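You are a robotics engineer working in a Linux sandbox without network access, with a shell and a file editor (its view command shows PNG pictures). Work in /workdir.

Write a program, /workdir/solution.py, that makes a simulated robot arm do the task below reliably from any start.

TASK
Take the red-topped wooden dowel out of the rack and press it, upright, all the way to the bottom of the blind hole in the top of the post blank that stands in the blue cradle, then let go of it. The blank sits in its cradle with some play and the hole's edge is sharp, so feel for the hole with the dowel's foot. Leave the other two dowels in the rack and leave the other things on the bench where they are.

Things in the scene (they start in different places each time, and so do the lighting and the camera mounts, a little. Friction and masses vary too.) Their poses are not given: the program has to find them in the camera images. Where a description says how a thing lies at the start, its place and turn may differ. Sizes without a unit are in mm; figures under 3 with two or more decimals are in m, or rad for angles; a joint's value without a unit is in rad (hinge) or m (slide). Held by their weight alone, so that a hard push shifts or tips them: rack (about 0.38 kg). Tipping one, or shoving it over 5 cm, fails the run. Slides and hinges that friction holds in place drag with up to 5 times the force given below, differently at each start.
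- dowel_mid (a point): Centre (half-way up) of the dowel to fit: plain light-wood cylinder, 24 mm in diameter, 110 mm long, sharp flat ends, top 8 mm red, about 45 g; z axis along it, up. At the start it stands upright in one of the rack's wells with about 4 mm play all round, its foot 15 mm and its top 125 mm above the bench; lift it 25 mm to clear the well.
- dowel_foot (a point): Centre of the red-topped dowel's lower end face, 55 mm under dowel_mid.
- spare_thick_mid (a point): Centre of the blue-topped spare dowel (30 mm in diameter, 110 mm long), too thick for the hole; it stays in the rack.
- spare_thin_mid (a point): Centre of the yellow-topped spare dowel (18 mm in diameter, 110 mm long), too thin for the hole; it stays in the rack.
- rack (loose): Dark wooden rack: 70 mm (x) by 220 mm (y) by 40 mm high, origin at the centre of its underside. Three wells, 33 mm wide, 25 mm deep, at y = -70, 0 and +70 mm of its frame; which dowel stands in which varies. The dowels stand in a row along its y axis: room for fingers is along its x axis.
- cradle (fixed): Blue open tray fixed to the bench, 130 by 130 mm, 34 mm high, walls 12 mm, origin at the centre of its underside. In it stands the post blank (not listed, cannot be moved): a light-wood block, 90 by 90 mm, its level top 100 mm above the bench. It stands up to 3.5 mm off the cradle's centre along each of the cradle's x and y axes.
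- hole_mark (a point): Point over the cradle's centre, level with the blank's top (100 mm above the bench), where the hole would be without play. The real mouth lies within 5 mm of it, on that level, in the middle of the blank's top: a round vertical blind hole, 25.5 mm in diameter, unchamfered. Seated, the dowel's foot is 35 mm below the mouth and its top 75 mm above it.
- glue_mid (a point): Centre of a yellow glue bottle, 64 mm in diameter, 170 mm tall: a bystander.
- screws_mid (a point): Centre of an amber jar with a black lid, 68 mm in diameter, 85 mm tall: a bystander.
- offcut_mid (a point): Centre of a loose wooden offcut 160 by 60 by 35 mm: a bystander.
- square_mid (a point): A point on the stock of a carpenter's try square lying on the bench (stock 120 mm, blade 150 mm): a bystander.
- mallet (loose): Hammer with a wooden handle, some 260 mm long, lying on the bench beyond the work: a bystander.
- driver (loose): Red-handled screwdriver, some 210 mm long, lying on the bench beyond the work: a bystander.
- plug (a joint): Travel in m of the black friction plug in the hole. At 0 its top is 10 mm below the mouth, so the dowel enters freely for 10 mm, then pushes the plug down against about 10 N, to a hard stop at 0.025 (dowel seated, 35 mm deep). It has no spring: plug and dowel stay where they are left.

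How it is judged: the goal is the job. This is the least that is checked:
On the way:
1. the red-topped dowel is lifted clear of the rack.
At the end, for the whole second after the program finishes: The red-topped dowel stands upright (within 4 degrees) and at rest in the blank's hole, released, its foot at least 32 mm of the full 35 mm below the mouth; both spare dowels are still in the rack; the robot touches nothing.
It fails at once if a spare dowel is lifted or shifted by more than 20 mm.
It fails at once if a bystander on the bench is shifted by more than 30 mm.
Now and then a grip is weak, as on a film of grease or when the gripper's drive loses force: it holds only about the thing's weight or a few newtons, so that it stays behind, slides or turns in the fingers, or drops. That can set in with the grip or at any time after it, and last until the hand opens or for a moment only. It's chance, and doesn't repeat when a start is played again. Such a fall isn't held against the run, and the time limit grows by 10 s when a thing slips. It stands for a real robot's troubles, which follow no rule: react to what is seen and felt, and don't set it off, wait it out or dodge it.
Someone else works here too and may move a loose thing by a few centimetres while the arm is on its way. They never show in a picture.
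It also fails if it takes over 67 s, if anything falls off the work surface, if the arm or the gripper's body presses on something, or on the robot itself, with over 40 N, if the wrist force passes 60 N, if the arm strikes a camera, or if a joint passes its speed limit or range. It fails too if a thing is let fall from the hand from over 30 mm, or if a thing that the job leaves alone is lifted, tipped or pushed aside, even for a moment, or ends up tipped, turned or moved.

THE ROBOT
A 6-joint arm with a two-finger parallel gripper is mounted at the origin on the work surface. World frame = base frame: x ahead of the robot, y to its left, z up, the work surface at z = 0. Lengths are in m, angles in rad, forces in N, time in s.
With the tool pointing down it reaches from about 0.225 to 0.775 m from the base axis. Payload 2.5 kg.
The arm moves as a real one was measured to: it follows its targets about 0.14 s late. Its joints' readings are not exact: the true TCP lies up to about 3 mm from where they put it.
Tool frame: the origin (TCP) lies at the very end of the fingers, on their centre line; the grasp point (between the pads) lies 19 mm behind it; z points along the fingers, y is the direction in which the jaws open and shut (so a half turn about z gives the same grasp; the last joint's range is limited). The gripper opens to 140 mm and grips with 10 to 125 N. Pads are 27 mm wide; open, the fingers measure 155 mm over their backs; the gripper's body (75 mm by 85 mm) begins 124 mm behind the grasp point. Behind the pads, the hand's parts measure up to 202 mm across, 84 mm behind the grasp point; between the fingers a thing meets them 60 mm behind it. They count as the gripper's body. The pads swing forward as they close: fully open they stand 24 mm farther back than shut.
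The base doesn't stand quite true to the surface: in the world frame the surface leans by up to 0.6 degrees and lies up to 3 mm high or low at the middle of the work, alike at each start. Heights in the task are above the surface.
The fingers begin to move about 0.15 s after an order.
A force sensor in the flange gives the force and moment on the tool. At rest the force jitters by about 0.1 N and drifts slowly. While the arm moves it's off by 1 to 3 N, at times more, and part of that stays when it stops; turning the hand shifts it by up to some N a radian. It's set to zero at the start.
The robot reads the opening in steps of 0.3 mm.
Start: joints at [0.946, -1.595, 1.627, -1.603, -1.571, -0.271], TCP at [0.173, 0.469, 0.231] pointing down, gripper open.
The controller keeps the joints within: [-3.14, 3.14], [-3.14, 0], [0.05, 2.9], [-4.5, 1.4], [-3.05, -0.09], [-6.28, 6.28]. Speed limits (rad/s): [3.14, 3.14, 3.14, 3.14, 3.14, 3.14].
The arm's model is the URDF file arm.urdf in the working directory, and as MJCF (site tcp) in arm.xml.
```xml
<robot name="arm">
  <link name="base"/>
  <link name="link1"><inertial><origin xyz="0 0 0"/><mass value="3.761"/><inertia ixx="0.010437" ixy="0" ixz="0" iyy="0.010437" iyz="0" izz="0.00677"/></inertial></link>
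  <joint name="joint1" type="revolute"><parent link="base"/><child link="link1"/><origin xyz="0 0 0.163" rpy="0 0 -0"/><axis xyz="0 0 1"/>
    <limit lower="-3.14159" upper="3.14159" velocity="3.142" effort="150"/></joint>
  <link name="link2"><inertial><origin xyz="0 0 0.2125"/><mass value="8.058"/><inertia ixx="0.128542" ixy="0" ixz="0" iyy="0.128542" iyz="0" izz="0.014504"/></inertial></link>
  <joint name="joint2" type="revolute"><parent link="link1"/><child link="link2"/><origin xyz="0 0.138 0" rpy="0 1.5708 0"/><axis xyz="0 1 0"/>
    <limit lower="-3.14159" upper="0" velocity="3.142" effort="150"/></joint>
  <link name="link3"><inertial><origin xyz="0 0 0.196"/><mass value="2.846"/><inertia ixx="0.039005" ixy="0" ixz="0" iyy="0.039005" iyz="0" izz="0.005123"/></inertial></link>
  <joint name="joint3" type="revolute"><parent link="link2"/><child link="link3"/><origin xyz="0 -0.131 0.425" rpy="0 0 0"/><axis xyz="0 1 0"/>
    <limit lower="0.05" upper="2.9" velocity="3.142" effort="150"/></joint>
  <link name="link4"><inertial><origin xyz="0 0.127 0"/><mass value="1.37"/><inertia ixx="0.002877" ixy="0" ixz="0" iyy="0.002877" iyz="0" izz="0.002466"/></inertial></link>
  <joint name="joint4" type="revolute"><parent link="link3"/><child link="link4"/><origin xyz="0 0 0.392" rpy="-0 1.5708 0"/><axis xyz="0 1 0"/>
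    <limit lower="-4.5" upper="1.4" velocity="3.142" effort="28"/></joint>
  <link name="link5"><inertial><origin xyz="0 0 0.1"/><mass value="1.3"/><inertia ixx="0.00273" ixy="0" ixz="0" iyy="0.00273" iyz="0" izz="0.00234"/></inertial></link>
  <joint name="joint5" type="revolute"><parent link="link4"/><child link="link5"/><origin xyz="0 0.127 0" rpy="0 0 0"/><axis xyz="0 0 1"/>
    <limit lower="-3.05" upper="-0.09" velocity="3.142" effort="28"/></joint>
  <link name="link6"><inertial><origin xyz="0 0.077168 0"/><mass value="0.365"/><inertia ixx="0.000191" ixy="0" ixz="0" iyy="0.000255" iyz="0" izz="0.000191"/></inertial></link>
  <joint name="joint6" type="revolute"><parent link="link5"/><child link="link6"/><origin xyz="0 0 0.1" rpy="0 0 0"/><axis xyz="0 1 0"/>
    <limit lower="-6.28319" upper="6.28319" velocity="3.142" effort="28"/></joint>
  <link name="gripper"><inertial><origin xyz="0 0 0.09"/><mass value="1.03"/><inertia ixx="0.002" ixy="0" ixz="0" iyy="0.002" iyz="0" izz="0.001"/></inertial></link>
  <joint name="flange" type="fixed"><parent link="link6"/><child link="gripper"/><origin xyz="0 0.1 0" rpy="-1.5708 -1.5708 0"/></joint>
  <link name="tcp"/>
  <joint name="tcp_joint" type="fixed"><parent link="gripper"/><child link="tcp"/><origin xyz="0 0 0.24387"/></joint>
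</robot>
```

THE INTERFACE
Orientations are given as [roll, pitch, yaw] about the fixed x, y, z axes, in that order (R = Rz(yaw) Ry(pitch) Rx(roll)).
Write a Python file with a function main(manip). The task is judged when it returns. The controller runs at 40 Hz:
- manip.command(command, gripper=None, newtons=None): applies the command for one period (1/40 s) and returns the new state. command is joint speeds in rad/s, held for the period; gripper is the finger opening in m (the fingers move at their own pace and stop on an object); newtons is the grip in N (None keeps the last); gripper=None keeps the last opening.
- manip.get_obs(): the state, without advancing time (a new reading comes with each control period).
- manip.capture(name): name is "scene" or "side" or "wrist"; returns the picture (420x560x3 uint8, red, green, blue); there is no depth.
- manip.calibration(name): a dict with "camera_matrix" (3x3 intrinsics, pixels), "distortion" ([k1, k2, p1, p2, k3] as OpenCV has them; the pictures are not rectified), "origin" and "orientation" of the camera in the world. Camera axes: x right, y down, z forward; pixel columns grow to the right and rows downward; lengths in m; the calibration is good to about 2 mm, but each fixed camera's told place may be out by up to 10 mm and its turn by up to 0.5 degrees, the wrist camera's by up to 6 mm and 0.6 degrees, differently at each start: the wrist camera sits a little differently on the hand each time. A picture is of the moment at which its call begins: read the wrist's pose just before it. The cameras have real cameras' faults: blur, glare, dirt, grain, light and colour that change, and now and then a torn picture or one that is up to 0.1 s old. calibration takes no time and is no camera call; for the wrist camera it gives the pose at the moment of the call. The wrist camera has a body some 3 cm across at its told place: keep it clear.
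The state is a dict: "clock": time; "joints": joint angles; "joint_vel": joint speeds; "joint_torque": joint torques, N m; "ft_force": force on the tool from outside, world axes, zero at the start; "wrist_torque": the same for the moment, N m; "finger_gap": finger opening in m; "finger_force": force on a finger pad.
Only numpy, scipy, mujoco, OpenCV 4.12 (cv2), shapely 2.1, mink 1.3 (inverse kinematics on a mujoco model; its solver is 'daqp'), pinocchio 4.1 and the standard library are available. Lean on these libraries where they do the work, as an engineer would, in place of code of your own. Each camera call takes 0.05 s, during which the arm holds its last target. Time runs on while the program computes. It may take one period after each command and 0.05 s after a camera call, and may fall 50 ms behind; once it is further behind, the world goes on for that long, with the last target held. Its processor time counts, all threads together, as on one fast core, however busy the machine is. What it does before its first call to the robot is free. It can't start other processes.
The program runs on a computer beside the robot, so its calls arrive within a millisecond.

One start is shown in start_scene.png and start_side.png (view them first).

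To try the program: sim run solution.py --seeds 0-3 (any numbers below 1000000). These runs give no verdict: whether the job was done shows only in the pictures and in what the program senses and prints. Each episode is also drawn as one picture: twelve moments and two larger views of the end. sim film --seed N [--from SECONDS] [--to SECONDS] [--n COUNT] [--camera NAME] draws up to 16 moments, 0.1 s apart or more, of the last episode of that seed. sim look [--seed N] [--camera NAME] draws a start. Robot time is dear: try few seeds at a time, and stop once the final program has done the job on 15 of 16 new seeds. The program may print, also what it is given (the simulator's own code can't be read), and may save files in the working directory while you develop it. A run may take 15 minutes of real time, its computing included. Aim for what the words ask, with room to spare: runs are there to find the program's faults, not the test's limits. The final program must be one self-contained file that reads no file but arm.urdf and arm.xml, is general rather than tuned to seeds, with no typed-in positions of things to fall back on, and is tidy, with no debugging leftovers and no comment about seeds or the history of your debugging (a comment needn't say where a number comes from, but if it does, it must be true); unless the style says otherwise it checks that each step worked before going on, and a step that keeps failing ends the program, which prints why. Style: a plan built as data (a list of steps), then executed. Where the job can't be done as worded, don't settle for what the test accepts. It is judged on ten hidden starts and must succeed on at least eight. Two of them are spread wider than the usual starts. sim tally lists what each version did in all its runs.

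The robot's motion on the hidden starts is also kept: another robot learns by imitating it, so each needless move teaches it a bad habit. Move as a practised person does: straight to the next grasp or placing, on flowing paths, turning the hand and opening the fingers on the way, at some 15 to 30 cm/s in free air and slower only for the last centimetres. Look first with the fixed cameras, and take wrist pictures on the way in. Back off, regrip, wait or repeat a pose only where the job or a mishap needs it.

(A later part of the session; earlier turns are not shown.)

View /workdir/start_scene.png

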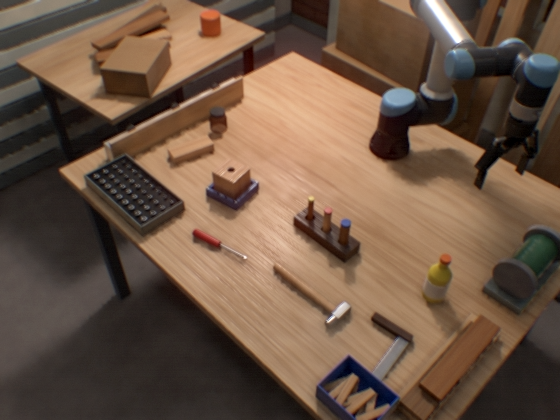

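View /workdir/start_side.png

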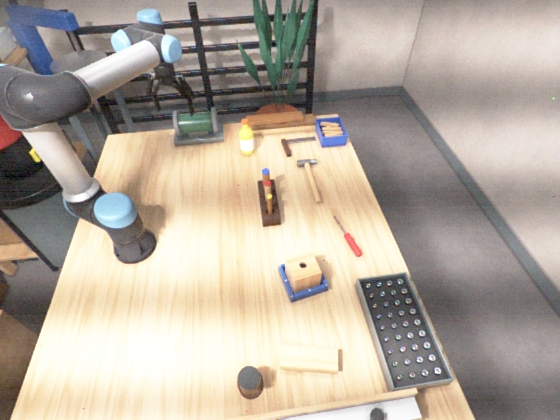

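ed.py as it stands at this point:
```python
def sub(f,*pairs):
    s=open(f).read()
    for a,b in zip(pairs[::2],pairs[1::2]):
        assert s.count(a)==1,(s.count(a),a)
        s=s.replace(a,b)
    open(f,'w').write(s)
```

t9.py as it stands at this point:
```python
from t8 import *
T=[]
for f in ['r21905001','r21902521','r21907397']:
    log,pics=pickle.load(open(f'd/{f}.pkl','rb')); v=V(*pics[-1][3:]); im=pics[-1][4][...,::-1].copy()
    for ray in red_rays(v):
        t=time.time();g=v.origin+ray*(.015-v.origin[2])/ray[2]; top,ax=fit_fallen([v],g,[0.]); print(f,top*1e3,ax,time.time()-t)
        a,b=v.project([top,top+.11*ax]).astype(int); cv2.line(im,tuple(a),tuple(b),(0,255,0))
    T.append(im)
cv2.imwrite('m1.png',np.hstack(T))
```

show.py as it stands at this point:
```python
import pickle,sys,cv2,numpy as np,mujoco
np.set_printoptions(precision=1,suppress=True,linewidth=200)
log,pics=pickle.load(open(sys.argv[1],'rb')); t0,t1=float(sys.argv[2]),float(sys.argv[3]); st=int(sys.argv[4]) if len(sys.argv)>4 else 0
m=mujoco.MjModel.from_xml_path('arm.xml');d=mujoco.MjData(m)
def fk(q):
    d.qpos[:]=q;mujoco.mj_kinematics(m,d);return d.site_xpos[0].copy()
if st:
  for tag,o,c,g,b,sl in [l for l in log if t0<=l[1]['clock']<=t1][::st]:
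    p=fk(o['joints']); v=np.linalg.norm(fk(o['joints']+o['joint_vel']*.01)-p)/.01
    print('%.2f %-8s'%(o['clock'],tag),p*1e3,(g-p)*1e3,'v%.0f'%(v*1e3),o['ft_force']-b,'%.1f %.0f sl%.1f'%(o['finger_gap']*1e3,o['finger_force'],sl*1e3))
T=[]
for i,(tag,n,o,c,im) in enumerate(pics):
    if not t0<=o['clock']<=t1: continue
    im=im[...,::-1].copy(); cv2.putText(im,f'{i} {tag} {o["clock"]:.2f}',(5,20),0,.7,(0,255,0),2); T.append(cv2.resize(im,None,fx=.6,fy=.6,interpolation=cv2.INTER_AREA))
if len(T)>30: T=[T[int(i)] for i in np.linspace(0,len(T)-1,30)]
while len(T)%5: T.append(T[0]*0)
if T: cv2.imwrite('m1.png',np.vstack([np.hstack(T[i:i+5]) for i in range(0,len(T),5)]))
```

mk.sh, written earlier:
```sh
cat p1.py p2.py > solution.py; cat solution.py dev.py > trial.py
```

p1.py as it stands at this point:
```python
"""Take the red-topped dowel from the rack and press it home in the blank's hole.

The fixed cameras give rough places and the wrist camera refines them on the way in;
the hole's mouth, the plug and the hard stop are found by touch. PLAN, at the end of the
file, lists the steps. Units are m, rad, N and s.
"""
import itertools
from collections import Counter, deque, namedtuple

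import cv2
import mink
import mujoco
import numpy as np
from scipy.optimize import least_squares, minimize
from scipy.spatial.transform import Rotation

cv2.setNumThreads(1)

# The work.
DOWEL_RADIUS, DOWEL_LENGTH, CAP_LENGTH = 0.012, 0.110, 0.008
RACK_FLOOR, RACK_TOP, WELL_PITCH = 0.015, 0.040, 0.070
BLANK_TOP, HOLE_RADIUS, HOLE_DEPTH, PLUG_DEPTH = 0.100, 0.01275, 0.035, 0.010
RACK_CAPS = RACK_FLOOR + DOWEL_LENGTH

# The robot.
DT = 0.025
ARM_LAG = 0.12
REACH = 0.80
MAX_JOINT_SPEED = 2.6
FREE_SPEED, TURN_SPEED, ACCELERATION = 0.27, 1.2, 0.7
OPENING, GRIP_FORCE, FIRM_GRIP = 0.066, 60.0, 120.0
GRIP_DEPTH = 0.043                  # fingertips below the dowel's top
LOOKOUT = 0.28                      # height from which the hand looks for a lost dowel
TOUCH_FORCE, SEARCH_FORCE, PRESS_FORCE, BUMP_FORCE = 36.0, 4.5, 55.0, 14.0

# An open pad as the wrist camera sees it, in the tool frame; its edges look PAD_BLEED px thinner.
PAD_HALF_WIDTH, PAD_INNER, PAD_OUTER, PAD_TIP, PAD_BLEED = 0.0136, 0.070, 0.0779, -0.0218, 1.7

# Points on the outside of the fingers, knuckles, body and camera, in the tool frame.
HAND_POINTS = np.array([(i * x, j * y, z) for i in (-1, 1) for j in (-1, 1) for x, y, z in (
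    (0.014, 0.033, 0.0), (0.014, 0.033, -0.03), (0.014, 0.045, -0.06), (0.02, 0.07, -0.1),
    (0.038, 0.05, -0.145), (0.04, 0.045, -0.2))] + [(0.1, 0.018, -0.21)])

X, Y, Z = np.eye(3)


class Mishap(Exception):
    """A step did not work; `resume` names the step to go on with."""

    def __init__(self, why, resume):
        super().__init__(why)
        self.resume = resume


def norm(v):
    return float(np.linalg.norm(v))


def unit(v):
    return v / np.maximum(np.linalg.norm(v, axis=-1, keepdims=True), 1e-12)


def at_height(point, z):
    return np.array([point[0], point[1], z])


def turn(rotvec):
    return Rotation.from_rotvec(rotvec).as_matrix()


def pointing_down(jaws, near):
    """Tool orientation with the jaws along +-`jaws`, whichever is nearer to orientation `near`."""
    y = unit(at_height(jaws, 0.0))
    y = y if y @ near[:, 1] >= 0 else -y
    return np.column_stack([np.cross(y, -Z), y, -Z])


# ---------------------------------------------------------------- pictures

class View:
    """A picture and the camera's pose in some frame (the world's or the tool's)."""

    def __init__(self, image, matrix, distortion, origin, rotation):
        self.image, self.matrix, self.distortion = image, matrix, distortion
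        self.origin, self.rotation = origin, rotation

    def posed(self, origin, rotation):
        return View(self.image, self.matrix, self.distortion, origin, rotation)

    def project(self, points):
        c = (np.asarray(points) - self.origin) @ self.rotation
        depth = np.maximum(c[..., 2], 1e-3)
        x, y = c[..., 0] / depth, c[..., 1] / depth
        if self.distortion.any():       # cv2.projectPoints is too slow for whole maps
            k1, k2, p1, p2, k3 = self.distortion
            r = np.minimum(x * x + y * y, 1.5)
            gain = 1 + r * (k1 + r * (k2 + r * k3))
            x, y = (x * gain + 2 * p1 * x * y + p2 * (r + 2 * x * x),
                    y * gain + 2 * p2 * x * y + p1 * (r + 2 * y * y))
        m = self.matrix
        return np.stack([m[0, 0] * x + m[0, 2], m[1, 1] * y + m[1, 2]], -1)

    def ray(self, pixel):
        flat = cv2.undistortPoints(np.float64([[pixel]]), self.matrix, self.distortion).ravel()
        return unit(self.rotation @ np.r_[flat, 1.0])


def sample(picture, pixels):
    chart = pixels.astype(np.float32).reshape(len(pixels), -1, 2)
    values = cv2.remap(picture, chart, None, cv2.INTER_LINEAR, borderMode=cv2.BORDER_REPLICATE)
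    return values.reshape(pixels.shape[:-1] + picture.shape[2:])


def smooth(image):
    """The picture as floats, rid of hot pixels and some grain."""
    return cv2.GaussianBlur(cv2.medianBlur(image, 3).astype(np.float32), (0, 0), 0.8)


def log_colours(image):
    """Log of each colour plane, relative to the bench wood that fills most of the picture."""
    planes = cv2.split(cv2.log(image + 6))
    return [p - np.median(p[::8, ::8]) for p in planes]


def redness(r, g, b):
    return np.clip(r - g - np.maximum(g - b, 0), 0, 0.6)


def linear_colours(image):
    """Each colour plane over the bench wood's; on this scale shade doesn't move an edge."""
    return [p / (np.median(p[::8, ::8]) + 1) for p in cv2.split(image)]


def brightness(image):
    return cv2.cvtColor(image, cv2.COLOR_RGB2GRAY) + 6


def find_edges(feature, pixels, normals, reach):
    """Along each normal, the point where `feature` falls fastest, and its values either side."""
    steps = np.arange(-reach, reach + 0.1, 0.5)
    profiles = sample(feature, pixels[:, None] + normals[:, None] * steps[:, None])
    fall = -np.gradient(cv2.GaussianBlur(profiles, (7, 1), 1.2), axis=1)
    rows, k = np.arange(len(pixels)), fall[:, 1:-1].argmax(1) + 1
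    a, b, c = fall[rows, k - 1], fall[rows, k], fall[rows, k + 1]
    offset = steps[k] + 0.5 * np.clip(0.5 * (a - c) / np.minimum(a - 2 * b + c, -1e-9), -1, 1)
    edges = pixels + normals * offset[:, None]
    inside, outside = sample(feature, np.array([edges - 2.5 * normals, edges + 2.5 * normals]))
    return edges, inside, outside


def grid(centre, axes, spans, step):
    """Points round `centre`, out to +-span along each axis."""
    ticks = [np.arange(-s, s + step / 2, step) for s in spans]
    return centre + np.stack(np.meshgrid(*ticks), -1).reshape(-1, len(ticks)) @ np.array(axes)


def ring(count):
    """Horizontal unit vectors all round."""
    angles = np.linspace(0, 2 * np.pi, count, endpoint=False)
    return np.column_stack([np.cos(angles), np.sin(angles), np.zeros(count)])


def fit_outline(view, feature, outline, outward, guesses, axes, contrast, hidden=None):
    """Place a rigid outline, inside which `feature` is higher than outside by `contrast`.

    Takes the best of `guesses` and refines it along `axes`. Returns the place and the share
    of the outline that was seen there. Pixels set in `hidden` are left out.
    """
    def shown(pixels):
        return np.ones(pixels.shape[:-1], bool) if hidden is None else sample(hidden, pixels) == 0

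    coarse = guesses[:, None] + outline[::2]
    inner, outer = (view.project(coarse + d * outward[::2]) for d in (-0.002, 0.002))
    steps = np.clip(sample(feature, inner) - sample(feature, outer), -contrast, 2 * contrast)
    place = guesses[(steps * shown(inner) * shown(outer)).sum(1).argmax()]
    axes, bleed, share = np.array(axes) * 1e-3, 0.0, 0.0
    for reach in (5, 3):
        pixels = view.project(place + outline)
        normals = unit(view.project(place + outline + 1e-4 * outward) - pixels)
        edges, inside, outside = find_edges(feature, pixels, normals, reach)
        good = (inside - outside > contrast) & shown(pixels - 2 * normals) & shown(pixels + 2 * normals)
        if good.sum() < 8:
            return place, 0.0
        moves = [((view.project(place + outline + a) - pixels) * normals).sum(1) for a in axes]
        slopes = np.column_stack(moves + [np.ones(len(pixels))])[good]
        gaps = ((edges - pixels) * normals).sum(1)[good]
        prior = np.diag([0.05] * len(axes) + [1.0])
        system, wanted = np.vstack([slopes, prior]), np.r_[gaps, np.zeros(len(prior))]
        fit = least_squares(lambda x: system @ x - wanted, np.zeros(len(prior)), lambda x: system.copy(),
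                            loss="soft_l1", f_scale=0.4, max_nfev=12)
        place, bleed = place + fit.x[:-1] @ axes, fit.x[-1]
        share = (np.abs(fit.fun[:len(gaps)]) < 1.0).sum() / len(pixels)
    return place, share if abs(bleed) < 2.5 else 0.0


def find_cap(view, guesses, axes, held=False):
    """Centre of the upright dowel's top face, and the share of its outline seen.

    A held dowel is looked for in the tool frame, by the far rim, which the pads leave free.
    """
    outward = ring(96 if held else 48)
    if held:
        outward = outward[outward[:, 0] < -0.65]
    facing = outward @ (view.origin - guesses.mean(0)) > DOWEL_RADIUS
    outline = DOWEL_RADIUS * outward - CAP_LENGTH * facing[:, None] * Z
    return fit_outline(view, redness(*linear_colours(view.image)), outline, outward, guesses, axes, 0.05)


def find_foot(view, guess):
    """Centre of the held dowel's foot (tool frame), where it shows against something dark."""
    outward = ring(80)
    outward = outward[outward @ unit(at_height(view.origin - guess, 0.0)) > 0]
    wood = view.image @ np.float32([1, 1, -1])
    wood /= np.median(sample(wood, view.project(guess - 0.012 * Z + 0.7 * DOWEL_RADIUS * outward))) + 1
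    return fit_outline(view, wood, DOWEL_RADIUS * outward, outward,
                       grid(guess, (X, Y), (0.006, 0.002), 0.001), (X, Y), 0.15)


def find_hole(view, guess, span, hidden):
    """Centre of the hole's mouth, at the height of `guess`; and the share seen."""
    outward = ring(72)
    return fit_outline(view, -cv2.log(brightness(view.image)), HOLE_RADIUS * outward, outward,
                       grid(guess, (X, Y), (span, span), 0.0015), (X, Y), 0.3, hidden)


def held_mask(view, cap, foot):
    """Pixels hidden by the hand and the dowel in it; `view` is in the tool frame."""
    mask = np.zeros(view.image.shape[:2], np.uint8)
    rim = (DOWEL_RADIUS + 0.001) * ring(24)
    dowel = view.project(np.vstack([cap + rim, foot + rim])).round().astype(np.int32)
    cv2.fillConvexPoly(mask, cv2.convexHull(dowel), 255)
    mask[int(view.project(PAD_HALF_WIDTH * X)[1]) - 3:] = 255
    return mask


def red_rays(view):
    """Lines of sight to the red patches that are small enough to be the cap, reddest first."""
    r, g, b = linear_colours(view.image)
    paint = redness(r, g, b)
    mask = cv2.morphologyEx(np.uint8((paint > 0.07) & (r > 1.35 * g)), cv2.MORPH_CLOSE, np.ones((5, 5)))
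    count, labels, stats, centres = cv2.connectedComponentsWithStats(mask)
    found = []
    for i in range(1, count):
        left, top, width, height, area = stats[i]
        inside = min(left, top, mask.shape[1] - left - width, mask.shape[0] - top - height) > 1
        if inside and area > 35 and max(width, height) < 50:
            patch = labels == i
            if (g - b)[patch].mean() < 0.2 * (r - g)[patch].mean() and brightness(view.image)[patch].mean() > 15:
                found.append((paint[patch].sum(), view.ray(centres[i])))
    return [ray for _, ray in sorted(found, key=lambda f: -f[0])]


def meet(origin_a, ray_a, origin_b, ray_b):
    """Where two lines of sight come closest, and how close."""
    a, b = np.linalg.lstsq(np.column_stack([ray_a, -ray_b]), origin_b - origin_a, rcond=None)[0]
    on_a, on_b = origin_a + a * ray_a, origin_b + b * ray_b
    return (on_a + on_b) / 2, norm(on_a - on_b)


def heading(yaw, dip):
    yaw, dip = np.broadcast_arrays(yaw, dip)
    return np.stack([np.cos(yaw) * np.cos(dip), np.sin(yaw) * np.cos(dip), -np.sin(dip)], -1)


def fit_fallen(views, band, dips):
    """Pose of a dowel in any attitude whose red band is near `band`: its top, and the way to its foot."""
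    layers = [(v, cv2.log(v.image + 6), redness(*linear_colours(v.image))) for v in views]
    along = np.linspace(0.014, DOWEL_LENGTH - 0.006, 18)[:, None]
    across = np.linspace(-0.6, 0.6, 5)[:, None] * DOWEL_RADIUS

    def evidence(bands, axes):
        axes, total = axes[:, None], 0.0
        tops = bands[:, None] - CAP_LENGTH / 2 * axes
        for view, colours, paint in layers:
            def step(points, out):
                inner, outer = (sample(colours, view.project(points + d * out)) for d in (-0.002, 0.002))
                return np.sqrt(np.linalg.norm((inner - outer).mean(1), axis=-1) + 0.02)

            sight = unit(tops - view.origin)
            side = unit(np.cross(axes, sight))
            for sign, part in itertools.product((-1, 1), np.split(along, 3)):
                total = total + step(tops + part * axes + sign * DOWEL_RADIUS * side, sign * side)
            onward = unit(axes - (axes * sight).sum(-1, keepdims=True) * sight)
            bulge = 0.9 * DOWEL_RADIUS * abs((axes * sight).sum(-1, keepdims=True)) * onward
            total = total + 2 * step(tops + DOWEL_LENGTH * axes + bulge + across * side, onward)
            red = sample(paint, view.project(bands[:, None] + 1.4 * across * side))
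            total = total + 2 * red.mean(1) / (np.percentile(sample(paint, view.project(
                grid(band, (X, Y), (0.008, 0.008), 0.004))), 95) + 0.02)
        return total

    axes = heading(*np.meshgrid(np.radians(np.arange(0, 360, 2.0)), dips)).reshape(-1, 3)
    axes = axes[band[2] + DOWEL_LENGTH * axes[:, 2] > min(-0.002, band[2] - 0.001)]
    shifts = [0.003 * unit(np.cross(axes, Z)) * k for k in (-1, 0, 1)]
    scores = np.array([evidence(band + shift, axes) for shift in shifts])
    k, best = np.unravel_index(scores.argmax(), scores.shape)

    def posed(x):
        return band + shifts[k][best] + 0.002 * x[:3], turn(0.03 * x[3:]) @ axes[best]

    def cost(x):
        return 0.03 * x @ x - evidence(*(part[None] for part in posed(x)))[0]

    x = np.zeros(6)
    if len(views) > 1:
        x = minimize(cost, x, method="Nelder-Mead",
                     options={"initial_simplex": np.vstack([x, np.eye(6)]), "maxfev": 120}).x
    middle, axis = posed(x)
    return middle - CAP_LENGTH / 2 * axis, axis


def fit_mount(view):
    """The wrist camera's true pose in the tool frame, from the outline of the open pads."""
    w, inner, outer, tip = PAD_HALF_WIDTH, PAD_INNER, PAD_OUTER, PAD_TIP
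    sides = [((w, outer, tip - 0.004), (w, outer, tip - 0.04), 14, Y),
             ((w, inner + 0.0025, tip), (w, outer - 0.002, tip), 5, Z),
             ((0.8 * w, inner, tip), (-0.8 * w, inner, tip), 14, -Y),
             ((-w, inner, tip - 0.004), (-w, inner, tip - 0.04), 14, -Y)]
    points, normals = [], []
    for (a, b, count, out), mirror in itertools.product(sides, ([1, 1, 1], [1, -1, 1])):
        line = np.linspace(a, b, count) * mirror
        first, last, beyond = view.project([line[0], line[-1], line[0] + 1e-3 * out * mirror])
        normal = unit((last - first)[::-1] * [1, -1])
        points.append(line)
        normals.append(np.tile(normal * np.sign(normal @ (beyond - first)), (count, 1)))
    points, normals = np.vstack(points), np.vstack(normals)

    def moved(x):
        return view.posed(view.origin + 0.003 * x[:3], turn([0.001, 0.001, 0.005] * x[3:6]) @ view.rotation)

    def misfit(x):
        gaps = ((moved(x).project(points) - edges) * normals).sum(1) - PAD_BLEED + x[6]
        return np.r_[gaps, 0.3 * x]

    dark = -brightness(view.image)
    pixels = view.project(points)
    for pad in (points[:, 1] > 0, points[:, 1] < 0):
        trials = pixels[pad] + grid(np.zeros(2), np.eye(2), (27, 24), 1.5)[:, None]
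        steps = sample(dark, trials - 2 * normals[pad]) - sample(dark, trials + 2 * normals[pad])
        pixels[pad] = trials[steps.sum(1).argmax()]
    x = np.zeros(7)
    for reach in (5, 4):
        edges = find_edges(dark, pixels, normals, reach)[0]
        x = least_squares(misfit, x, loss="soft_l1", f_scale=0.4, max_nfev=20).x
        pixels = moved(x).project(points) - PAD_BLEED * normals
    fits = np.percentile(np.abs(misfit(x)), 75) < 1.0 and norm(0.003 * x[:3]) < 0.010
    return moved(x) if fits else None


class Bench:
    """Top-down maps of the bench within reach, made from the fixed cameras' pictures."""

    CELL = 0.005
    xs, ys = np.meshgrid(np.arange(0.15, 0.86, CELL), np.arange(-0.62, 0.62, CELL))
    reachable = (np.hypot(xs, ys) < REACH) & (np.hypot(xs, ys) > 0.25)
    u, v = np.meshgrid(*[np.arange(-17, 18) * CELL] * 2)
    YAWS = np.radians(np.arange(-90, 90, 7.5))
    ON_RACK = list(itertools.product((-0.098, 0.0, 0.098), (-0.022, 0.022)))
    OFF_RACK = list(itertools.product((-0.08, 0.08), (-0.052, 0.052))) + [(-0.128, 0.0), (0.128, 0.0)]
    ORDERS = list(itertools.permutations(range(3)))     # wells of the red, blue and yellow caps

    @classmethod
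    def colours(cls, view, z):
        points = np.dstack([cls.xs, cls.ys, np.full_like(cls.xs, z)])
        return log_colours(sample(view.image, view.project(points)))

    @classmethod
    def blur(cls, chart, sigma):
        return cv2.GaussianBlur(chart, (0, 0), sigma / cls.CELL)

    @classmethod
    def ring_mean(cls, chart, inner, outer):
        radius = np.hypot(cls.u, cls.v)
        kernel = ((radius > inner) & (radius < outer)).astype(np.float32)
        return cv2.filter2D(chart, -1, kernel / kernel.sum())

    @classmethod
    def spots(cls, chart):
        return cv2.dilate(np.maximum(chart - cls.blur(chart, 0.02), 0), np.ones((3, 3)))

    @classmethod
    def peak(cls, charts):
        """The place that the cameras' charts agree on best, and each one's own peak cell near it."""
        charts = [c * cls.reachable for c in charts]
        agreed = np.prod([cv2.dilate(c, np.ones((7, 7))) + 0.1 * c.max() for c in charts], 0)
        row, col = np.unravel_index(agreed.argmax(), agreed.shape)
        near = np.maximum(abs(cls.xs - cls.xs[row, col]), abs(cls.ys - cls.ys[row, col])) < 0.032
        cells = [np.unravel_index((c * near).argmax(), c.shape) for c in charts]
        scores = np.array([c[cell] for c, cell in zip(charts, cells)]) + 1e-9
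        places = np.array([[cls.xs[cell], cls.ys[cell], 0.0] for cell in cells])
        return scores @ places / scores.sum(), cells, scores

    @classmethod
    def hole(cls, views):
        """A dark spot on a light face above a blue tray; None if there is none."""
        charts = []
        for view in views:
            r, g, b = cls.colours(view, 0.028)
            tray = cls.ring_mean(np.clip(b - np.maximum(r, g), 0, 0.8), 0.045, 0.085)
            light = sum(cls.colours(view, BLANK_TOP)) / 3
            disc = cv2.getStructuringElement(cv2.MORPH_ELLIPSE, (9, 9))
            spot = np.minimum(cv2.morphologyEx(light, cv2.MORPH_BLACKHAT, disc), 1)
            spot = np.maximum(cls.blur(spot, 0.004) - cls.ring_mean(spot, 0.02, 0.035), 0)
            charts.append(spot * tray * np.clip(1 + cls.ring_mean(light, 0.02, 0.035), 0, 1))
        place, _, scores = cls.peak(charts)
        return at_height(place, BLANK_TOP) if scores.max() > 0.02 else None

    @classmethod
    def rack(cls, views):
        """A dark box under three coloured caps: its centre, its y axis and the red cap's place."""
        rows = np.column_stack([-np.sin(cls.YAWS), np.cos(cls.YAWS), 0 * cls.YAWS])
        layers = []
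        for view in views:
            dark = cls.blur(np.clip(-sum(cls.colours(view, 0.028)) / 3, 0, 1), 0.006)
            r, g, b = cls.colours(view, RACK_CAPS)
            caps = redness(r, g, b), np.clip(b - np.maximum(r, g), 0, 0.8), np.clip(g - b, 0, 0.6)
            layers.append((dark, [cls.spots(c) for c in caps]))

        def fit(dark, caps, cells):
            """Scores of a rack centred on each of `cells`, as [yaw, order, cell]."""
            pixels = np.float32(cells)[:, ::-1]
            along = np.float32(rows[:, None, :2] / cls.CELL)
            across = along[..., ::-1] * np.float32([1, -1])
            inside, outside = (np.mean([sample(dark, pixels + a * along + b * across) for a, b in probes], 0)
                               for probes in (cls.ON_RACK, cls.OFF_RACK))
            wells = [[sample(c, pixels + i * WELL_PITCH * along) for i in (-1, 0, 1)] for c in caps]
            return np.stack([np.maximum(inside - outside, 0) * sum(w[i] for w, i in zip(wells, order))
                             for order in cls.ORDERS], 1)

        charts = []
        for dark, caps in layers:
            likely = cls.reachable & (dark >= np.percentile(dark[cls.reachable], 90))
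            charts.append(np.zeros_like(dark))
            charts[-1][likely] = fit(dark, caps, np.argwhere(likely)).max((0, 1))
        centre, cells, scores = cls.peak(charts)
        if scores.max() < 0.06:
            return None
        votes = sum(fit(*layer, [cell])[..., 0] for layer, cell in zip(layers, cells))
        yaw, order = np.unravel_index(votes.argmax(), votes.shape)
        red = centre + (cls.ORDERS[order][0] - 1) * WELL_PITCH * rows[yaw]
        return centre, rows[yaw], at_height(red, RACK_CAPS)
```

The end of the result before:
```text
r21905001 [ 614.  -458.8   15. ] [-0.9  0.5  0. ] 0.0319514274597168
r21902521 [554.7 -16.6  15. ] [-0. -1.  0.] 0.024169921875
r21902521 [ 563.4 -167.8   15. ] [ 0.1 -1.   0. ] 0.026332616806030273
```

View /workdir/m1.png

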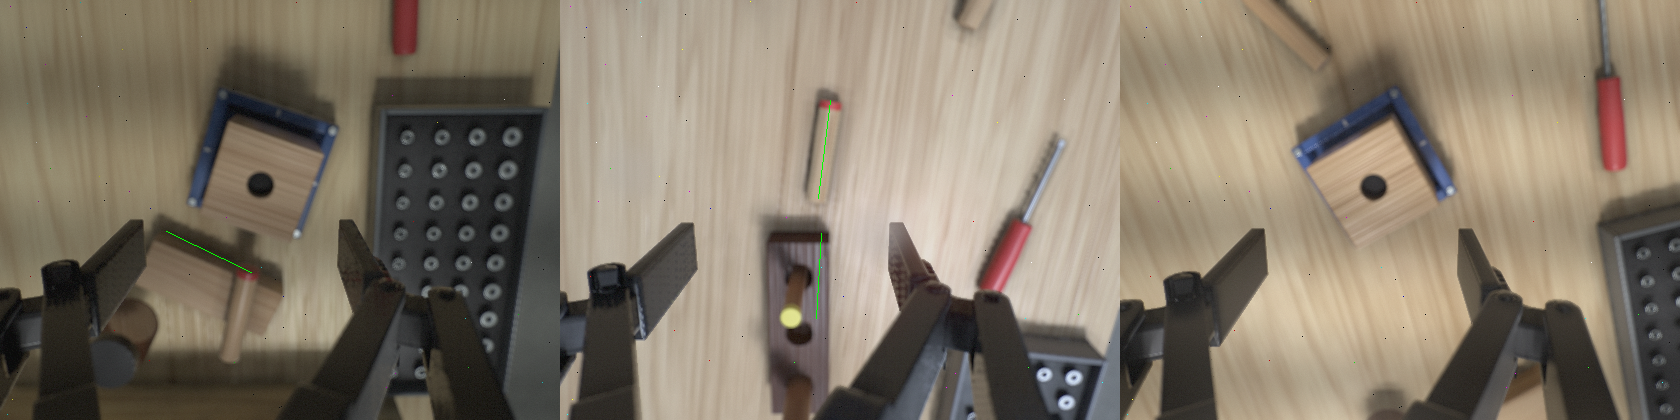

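```bash
cd /workdir; python - <<'E'
from ed import sub
sub('p1.py','''            for sign, part in itertools.product((-1, 1), np.split(along, 3)):
                total = total + step(tops + part * axes + sign * DOWEL_RADIUS * side, sign * side)
''','''            for part in np.split(along, 3):
                left, right = (step(tops + part * axes + DOWEL_RADIUS * out, out) for out in (side, -side))
                total = total + 2 * np.sqrt(left * right)
''','''            red = sample(paint, view.project(bands[:, None] + 1.4 * across * side))
            total = total + 2 * red.mean(1) / (np.percentile(sample(paint, view.project(
                grid(band, (X, Y), (0.008, 0.008), 0.004))), 95) + 0.02)
''','''            stripe, body = (sample(paint, view.project(bands[:, None] + 1.4 * across * side + d)).mean(1)
                            for d in (0.0, bulge + 0.009 * onward))
            total = total + 4 * (stripe - body)
''','''    layers = [(v, cv2.log(v.image + 6), redness(*linear_colours(v.image))) for v in views]
''','''    layers = []
    for view in views:
        paint = redness(*linear_colours(view.image))
        peak = sample(paint, view.project(grid(band, (X, Y), (0.008, 0.008), 0.002))).max()
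        layers.append((view, cv2.log(view.image + 6), paint / (peak + 0.02)))
''','''            if (g - b)[patch].mean() < 0.2 * (r - g)[patch].mean() and brightness(view.image)[patch].mean() > 15:
''','''            if (g - b)[patch].mean() < 0.2 * (r - g)[patch].mean() and paint[patch].max() > 0.16:
''')
E
sh mk.sh; cat >> t9.py <<'E'
for f,pts in (('r21905001',[(247,273)]),('r21902521',[(270,104),(262,237)])):
    log,pics=pickle.load(open(f'd/{f}.pkl','rb')); v=V(*pics[-1][3:]); c=linear_colours(v.image); P=redness(*c)
    for u,w in pts: print([x[w,u] for x in c],P[w-4:w+5,u-4:u+5].max())
E
python t9.py;  sim run drop.py --seeds 15-18 | grep -v -e drawn 
```

```text
r21905001 [ 610.6 -455.8   15. ] [-0.4 -0.9  0. ] 0.019408702850341797
r21902521 [554.7 -16.6  15. ] [-0. -1.  0.] 0.017886877059936523
[np.float32(1.0955131), np.float32(0.65242857), np.float32(0.7061858)] 0.6
[np.float32(1.0137361), np.float32(0.5444433), np.float32(0.658077)] 0.5160355
[np.float32(0.29731458), np.float32(0.2161199), np.float32(0.20105231)] 0.08554192
seed 15: ran (20.53 s, 0.56 s of it while the program computed)
  peaks (forces smoothed over 0.04 s; joint_speed as a share of its limit): {'wrist_N': 27.53, 'joint_speed': 0.36}
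  printed:
      0.0 s  survey
      0.0 s  reach
        [ 556.83 -271.34  125.  ] [539.38 333.14 100.  ] [  83.74   23.06 -219.06]
      4.8 s  grip
        [ 556.61 -279.04  125.  ]
      5.2 s  carry
       FORCED DROP 5.5 -1 [ 0.56 -0.28  0.12]
      5.7 s  carry: the grip is giving way
      5.7 s  put back
      5.9 s  put back: the dowel has left the fingers
      5.9 s  back off
      6.6 s  find
      9.2 s  reach
        [ 559.85 -276.57  125.  ] [539.38 333.14 100.  ] [  83.74   23.06 -219.06]
     11.2 s  grip
        [ 557.91 -278.72  125.  ]
     11.6 s  carry
     15.6 s  enter
       aim foot [ 0.12  0.83 67.16] cap [ -0.03  -0.02 -42.84] hole [537.39 325.75 100.  ] [((-0.7, 1.6), 2.1), ((-0.5, 0.7), 1.5), ((-0.2, 0.4), 0.9), ((-0.0, -0.0), 0.5), ((0.1, 0.0), 0.4), ((0.0, -0.0), 0.4), ((0.0, -0.3), 0.7)]
     16.8 s  press
       foot-aim (tool) [-0.01 -0.05 12.46]
     18.0 s  seated: the plug went down 25.3 mm against 12 N
     18.0 s  release
       foot-aim (tool) [ 0.05  0.32 37.84] [-5.78 -1.75 29.88]
     19.2 s  inspect
     19.2 s  done
    d/r21949004.pkl
seed 16: ran (28.68 s, 0.61 s of it while the program computed)
  peaks (forces smoothed over 0.04 s; joint_speed as a share of its limit): {'wrist_N': 11.12, 'joint_speed': 0.44}
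  printed:
      0.0 s  survey
      0.0 s  reach
        [558.54 212.09 125.  ] [ 526.08 -134.58  100.  ] [  87.8    18.41 -220.  ]
      3.0 s  grip
        [550.   210.78 125.  ]
      3.4 s  carry
       FORCED DROP 4.4333 0.3 [0.54 0.11 0.24]
      4.7 s  carry: the dowel has left the fingers
      4.7 s  back off
      4.7 s  find
      7.6 s  pick up
        lying [646.62 -42.73  12.  ] [-0.35  0.94  0.  ]
     11.8 s  pick up: the fingers didn't get hold of the dowel
     11.8 s  back off
     12.5 s  find
     15.5 s  pick up
        lying [645.66 -41.7   12.  ] [-0.34  0.94  0.  ]
     19.5 s  pick up: the fingers didn't get hold of the dowel
     19.5 s  back off
     20.2 s  find
     23.2 s  pick up
        lying [645.3  -42.09  12.  ] [-0.33  0.94  0.  ]
     27.3 s  pick up: the fingers didn't get hold of the dowel
     27.3 s  giving up: 'pick up' failed 3 times
    d/r21949020.pkl
seed 17: ran (29.47 s, 0.49 s of it while the program computed)
  peaks (forces smoothed over 0.04 s; joint_speed as a share of its limit): {'wrist_N': 4.45, 'joint_speed': 0.35}
  printed:
      0.0 s  survey
      0.0 s  reach
        [ 476.59 -128.33  125.  ] [458.48  82.83 100.  ] [  80.88   17.65 -219.79]
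      3.8 s  grip
        [ 465.98 -127.29  125.  ]
      4.1 s  carry
       FORCED DROP 4.95 0.15 [ 0.46 -0.1   0.23]
      5.2 s  carry: the dowel has left the fingers
      5.2 s  back off
      5.2 s  find
     21.0 s  pick up
        lying [233.02 -62.85  12.  ] [ 0.5  -0.87  0.  ]
     21.0 s  pick up: there is no way to grasp the fallen dowel
     21.0 s  find
     24.5 s  pick up
        lying [232.27 -62.67  12.  ] [ 0.5  -0.86  0.  ]
     24.5 s  pick up: there is no way to grasp the fallen dowel
     24.5 s  find
     28.0 s  pick up
        lying [232.56 -62.66  12.  ] [ 0.5  -0.87  0.  ]
     28.0 s  pick up: there is no way to grasp the fallen dowel
     28.0 s  giving up: 'pick up' failed 3 times
    d/r21949411.pkl
seed 18: ran (47.93 s, 1.03 s of it while the program computed)
  peaks (forces smoothed over 0.04 s; joint_speed as a share of its limit): {'wrist_N': 8.9, 'joint_speed': 0.83}
  printed:
      0.0 s  survey
      0.0 s  reach
        [486.85 131.09 125.  ] [682.8 -65.  100. ] [  88.53   12.37 -215.93]
      3.4 s  grip
        [472.17 120.49 125.  ]
      3.7 s  carry
       FORCED DROP 5.0833 0.6 [0.61 0.   0.24]
      5.4 s  carry: the dowel has left the fingers
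      5.4 s  back off
      5.4 s  find
      8.2 s  pick up
        lying [ 552.11 -111.45   12.  ] [0.42 0.91 0.  ]
     12.5 s  pick up: the fingers didn't get hold of the dowel
     12.5 s  back off
     13.2 s  find
     18.3 s  pick up
        lying [ 549.35 -109.56    4.29] [0.41 0.87 0.27]
     22.9 s  pick up: the fingers didn't get hold of the dowel
     22.9 s  back off
     23.7 s  find
     28.9 s  pick up
        lying [ 544.65 -105.86    6.75] [0.42 0.87 0.25]
     33.0 s  stand up
     35.9 s  stand on blank
     36.7 s  regrip
     37.9 s  regrip: the dowel isn't standing between the fingers
     37.9 s  back off
     38.8 s  find
     41.3 s  pick up
        lying [630.33  20.82   9.67] [-0.18  0.86  0.48]
     46.6 s  pick up: the fingers didn't get hold of the dowel
     46.6 s  giving up: 'pick up' failed 3 times
    d/r21953589.pkl
4 run
```

```bash
cd /workdir; python show.py d/r21949020.pkl 10.3 12 2;  python show.py d/r21953589.pkl 11.5 12.7 2; python show.py d/r21953589.pkl 32.4 38 6; python show.py d/r21953589.pkl 5 48; cp m1.png m2.png;  python show.py d/r21949411.pkl 5 30; sim film --seed 18 --from 30 --to 39 --camera side
```

View /workdir/m2.png

View /workdir/m1.png

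```text
10.32 pick up  [633.3  -7.1  20.6] [-0.6  1.7 -2.7] v38 [ 0.2  0.3 -0.6] 48.1 0 sl0.0
10.37 pick up  [633.   -6.3  19.4] [-0.3  1.  -1.6] v24 [-0.   0.5 -0.2] 48.1 0 sl0.0
10.42 pick up  [632.8  -5.7  18.6] [-0.2  0.5 -0.8] v15 [ 0.1  0.3 -0.4] 48.1 0 sl0.0
10.47 pick up  [632.7  -5.5  18.2] [-0.   0.2 -0.4] v7 [ 0.2  0.4 -0.1] 48.1 0 sl0.0
10.52 pick up  [632.7  -5.3  18. ] [-0.   0.1 -0.7] v2 [-0.   0.2  0.2] 48.1 0 sl0.0
10.57 pick up  [632.7  -5.3  17.8] [-0.   0.1 -1.5] v7 [-0.1 -0.2  0.5] 48.1 0 sl0.0
10.62 pick up  [632.7  -5.3  17.4] [-0.  0. -2.] v12 [-0.2 -0.4  0.6] 48.1 0 sl0.0
10.67 pick up  [632.7  -5.3  16.7] [-0.   0.  -2.2] v16 [-0.1 -0.4  0.7] 48.1 0 sl0.0
10.72 pick up  [632.7  -5.3  15.8] [-0.   0.  -2.1] v17 [ 0.5 -0.1  1. ] 48.1 0 sl0.0
10.77 pick up  [632.7  -5.2  15. ] [-0.   0.  -2.1] v16 [ 0.1 -0.5  0.4] 48.1 0 sl0.0
10.82 pick up  [632.7  -5.3  14.2] [-0.   0.  -2.1] v16 [-0.2 -0.4  1.1] 48.1 0 sl0.0
10.87 pick up  [632.7  -5.2  13.4] [-0.  0. -2.] v16 [-0.7 -0.   1.1] 48.1 0 sl0.0
10.92 pick up  [632.7  -5.2  12.6] [ 0.  0. -2.] v16 [-0.4  0.   1.1] 48.1 0 sl0.0
10.97 pick up  [632.7  -5.2  11.8] [ 0.  0. -2.] v15 [-0.7 -0.1  1.1] 48.1 0 sl0.0
11.02 pick up  [632.7  -5.2  11.1] [ 0.  0. -2.] v14 [-0.3 -0.   0.5] 48.1 0 sl0.0
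11.07 pick up  [632.7  -5.2  10.3] [-0.  0. -2.] v14 [-0.2 -0.5  0.2] 48.1 0 sl0.0
11.12 pick up  [632.7  -5.3   9.5] [-0.  0. -2.] v17 [-0.4 -0.4  0.1] 48.1 0 sl0.0
11.17 pick up  [632.7  -5.2   8.7] [-0.   0.  -2.1] v16 [-0.  -0.1  0.3] 48.1 0 sl0.0
11.22 pick up  [632.7  -5.2   7.9] [-0. -0. -2.] v14 [ 0.2 -0.3  1.5] 48.1 1 sl0.0
11.27 pick up  [632.8  -5.2   7.3] [-0.1 -0.   2.7] v5 [-1.5 -1.3 11.1] 48.1 5 sl0.0
11.32 pick up  [632.7  -5.2   7.7] [-0.  -0.   2.4] v13 [-0.7 -0.5  4.3] 48.1 2 sl0.0
11.37 pick up  [632.7  -5.3   8.5] [-0.   0.   1.6] v18 [-0.2  0.2 -0.1] 48.1 0 sl0.0
11.42 pick up  [632.7  -5.3   9.2] [-0.   0.   0.8] v12 [ 0.  -0.1  0.3] 48.1 0 sl0.0
11.47 pick up  [632.7  -5.3   9.7] [-0.   0.   0.4] v7 [-0.2  0.2 -0.1] 38.0 0 sl0.0
11.52 pick up  [632.7  -5.3   9.9] [-0.   0.   0.2] v4 [-0.1  0.1  0.1] 25.7 0 sl0.0
11.57 pick up  [632.7  -5.3  10. ] [-0.   0.   0.1] v1 [-0.1 -0.3  0.2] 35.5 0 sl0.0
11.62 pick up  [632.7  -5.3  10. ] [-0.  0.  0.] v1 [-0.4 -0.   0.2] 46.8 0 sl0.0
11.67 pick up  [632.7  -5.3  10.1] [-0.  0.  0.] v1 [-0.4 -0.   0. ] 48.1 0 sl0.0
11.72 pick up  [632.7  -5.2  10.1] [-0.  0. -0.] v1 [-0.2 -0.2  0.2] 48.1 0 sl0.0
11.77 pick up  [632.7  -5.2  10.1] [ 0.  0. -0.] v1 [-0.4 -0.2 -0.3] 48.1 0 sl0.0
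11.82 back off [632.7  -5.3  10.1] [ 0.3 -0.7  1.1] v1 [-0.1  0.1 -0.1] 48.1 0 sl0.0
11.87 back off [632.7  -5.5  10.3] [ 0.9 -2.1  3.3] v10 [ 0.1 -0.1 -0.3] 48.1 0 sl0.0
11.92 back off [632.8  -6.   11.3] [ 1.7 -4.2  6.3] v33 [-0.2  0.9 -0.6] 48.1 0 sl0.0
11.97 back off [633.3  -7.3  13.3] [ 2.5 -6.4  9.7] v64 [-0.2  0.5 -1. ] 48.1 0 sl0.0
11.52 pick up  [562.7 -88.8  13.4] [ 0.  -0.  -1.8] v15 [-0.3  0.4  0.3] 48.1 0 sl6.4
11.57 pick up  [562.7 -88.8  12.6] [ 0.   0.  -1.8] v14 [-0.5  0.4  0.4] 48.1 0 sl6.4
11.62 pick up  [562.7 -88.8  11.9] [ 0.  -0.  -1.8] v15 [-0.6  0.4  0.6] 48.1 0 sl6.4
11.67 pick up  [562.7 -88.8  11.2] [ 0.  -0.  -1.8] v13 [-0.4  0.6  1.2] 48.1 0 sl6.4
11.72 pick up  [562.7 -88.8  10.5] [ 0.  -0.  -1.8] v14 [-0.   0.5  0.3] 48.1 0 sl6.4
11.77 pick up  [562.7 -88.8   9.8] [-0.   0.  -1.8] v14 [-0.   0.5  0.6] 48.1 0 sl6.4
11.82 pick up  [562.7 -88.8   9.1] [-0.   0.  -1.8] v13 [-0.5  0.4  0.4] 48.1 0 sl6.4
11.87 pick up  [562.7 -88.8   8.4] [-0.   0.  -1.8] v14 [-0.6  0.7  0.5] 48.1 0 sl6.4
11.92 pick up  [562.7 -88.8   7.7] [-0.   0.  -1.8] v12 [-0.5  0.7  0.7] 48.1 0 sl6.4
11.97 pick up  [562.9 -88.8   7.2] [-0.1  0.   2.7] v7 [-4.2 -0.3 10. ] 48.1 5 sl6.4
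12.02 pick up  [562.8 -88.8   7.4] [-0.1 -0.   2.5] v15 [-2.7  0.   4.1] 48.1 2 sl6.4
12.07 pick up  [562.7 -88.8   8.3] [-0.   0.   1.6] v19 [-0.4  0.3  0.1] 48.1 0 sl6.4
12.12 pick up  [562.7 -88.8   9.1] [-0.   0.   0.8] v12 [-0.4  0.6  0.4] 48.1 0 sl6.4
12.17 pick up  [562.7 -88.8   9.5] [-0.   0.   0.4] v5 [-0.3  0.3 -0. ] 38.0 0 sl6.4
12.22 pick up  [562.7 -88.8   9.7] [-0.   0.   0.2] v2 [-1.   0.7 -0.1] 25.7 0 sl6.4
12.27 pick up  [562.9 -88.9  10. ] [-0.1  0.1 -0.1] v3 [-0.5  0.2 -0.4] 24.7 1 sl6.4
12.32 pick up  [562.8 -88.8   9.9] [-0.  0. -0.] v2 [-0.5  0.4 -0.1] 36.8 0 sl6.4
12.37 pick up  [562.7 -88.8   9.9] [-0.  0.  0.] v1 [-0.4  0.3 -0.2] 47.0 0 sl6.4
12.42 pick up  [562.7 -88.8   9.9] [0. 0. 0.] v1 [-0.3  0.4  0.1] 48.1 0 sl6.4
12.47 pick up  [562.7 -88.8   9.9] [0. 0. 0.] v1 [-0.5  0.7  0. ] 48.1 0 sl6.4
12.52 back off [562.7 -88.8   9.9] [-0.1 -0.2  0.4] v0 [-0.5  0.3 -0.2] 48.1 0 sl6.4
12.57 back off [562.6 -88.9  10. ] [-0.6 -1.3  2.1] v4 [ 0.   0.7 -0.1] 48.1 0 sl6.4
12.62 back off [562.4 -89.2  10.5] [-1.3 -3.   4.8] v23 [-0.3  0.8 -1.2] 48.1 0 sl6.4
12.67 back off [561.9 -90.   11.9] [-2.2 -5.1  8. ] v49 [ 0.   1.2 -1.2] 48.1 0 sl6.4
32.41 pick up  [561.6 -71.   14.5] [-0.   0.  -1.8] v14 [-0.3  0.5 -0.4] 48.1 0 sl6.4
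32.56 pick up  [561.6 -71.   12.3] [ 0.   0.  -1.8] v15 [ 0.1  0.1 -0.6] 48.1 0 sl6.4
32.71 pick up  [561.6 -71.   10.2] [-0.   0.  -1.8] v15 [ 0.   0.5 -0.2] 48.1 0 sl6.4
32.86 pick up  [561.6 -71.   11.4] [ 0.  -0.   1.3] v19 [-0.2  0.5  0.4] 48.1 0 sl6.4
33.01 pick up  [561.7 -71.   12.6] [-0.1  0.   0. ] v12 [-0.4  0.1  6.1] 20.6 50 sl6.4
33.16 stand up [561.4 -70.9  14.1] [ 0.1 -0.1  7.8] v33 [ 0.   0.3 -1.8] 20.0 56 sl0.0
33.31 stand up [561.4 -70.9  26.1] [ 0.2 -0.1 20.7] v128 [-0.1 -0.5 -0.8] 20.0 56 sl0.0
33.46 stand up [561.5 -71.   53.3] [ 0.   0.  32.1] v231 [-0.  -0.7 -0.7] 20.0 56 sl0.0
33.61 stand up [561.8 -71.3  91.4] [-0.3  0.3 34.5] v267 [-0.4  0.2 -0.2] 20.0 56 sl0.0
33.76 stand up [561.9 -71.5 131.5] [-0.3  0.5 33.1] v264 [-0.4 -1.1  0.4] 20.0 56 sl0.0
33.91 stand up [561.8 -71.7 167. ] [-0.2  0.7 23.9] v204 [-0.9 -0.7  1.6] 20.0 56 sl0.0
34.06 stand up [561.6 -71.1 192.2] [ 1.7  0.2 17.8] v144 [-0.1 -0.6 -0.2] 20.0 56 sl0.0
34.21 stand up [564.1 -70.7 210.9] [ 5.5  0.3 14.2] v116 [ 0.1 -0.3 -0.6] 20.0 56 sl0.0
34.36 stand up [571.2 -70.4 225.3] [ 9.4  0.8 10.3] v105 [-0.7 -1.4 -0. ] 20.0 56 sl0.0
34.51 stand up [582.4 -69.8 235. ] [11.6  1.2  6.1] v99 [-0.2 -1.6 -1. ] 20.0 56 sl0.0
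34.66 stand up [596.  -69.  240.1] [12.3  1.5  2.8] v99 [-0.2 -0.8  0. ] 20.0 56 sl0.0
34.81 stand up [610.6 -68.  241.8] [12.4  1.7  1.1] v99 [-0.2 -2.3 -0.6] 20.0 56 sl0.0
34.96 stand up [625.9 -67.  242.2] [12.7  1.8  0.8] v103 [ 0.  -1.6  0.4] 20.0 56 sl0.0
35.11 stand up [642.3 -65.7 242.5] [13.5  1.8  0.5] v113 [ 0.3 -1.3  0.2] 20.0 56 sl0.0
35.26 stand up [660.8 -64.2 242.9] [16.   1.9 -1.2] v133 [ 0.1 -0.7  0.6] 20.0 56 sl0.0
35.41 stand up [683.3 -62.2 240.1] [ 14.    1.4 -10. ] v152 [ 1.2 -1.3  0.8] 20.0 56 sl0.0
35.56 stand up [698.6 -60.6 225.2] [  3.4   0.2 -20.2] v157 [ 1.2 -1.3  0.4] 20.0 56 sl0.0
35.71 stand up [701.8 -60.4 201.7] [  0.2  -0.1 -14.2] v138 [ 0.3 -1.6  0.5] 20.0 56 sl0.0
35.86 stand up [702.  -60.4 187.4] [ 0.  -0.  -4.1] v53 [ 0.6 -0.7 -0.2] 20.0 56 sl0.0
36.01 stand on [702.  -60.4 183.2] [-0. -0. -3.] v19 [ 0.4 -0.5  1.3] 20.0 56 sl0.0
36.16 stand on [702.  -60.4 179.8] [ 0.   0.  -0.9] v14 [ 0.1 -0.5  0.4] 20.0 56 sl0.0
36.31 stand on [702.  -60.4 178.9] [0. 0. 0.] v2 [ 0.1 -0.3  0.6] 20.0 56 sl0.0
36.46 stand on [702.  -60.4 178.1] [-0.  -0.  -2.2] v15 [-0.3  0.1  0. ] 20.0 56 sl0.0
36.61 stand on [702.  -60.4 175.4] [-0.  -0.  -2.3] v20 [-0.4 -0.3  0.6] 20.0 56 sl0.0
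36.76 regrip   [702.  -60.6 173.7] [ 0.   0.1 -0.2] v1 [-1.4  0.7  7.8] 20.0 57 sl0.0
36.91 regrip   [702.  -60.4 173.8] [-0.  -0.   0.2] v2 [-0.5  0.2  0.5] 36.2 0 sl0.0
37.06 regrip   [702.4 -60.  171.9] [-0.9  0.3  0.5] v23 [-0.5  0.7 -1.4] 65.8 0 sl0.0
37.21 regrip   [705.3 -59.6 171. ] [-4.2  0.5  0.1] v11 [-0.   0.5  0.3] 66.0 0 sl0.0
37.36 regrip   [707.  -60.1 168.6] [-6.3  1.6  1.2] v17 [-1.8  1.  -0.2] 66.0 0 sl0.0
37.51 regrip   [705.9 -60.1 165.7] [-5.6  2.3  2.8] v24 [-0.6  1.   0.3] 66.0 0 sl0.0
37.66 regrip   [703.  -59.8 165.9] [-3.2  2.5  1.2] v24 [ 0.4 -1.8 -0.2] 66.0 0 sl0.0
37.81 regrip   [700.7 -58.9 166.4] [-0.9  1.7  0.6] v17 [-0.4 -0.1 -0.7] 66.0 0 sl0.0
picture: /workdir/pics/part_0_18.png
```

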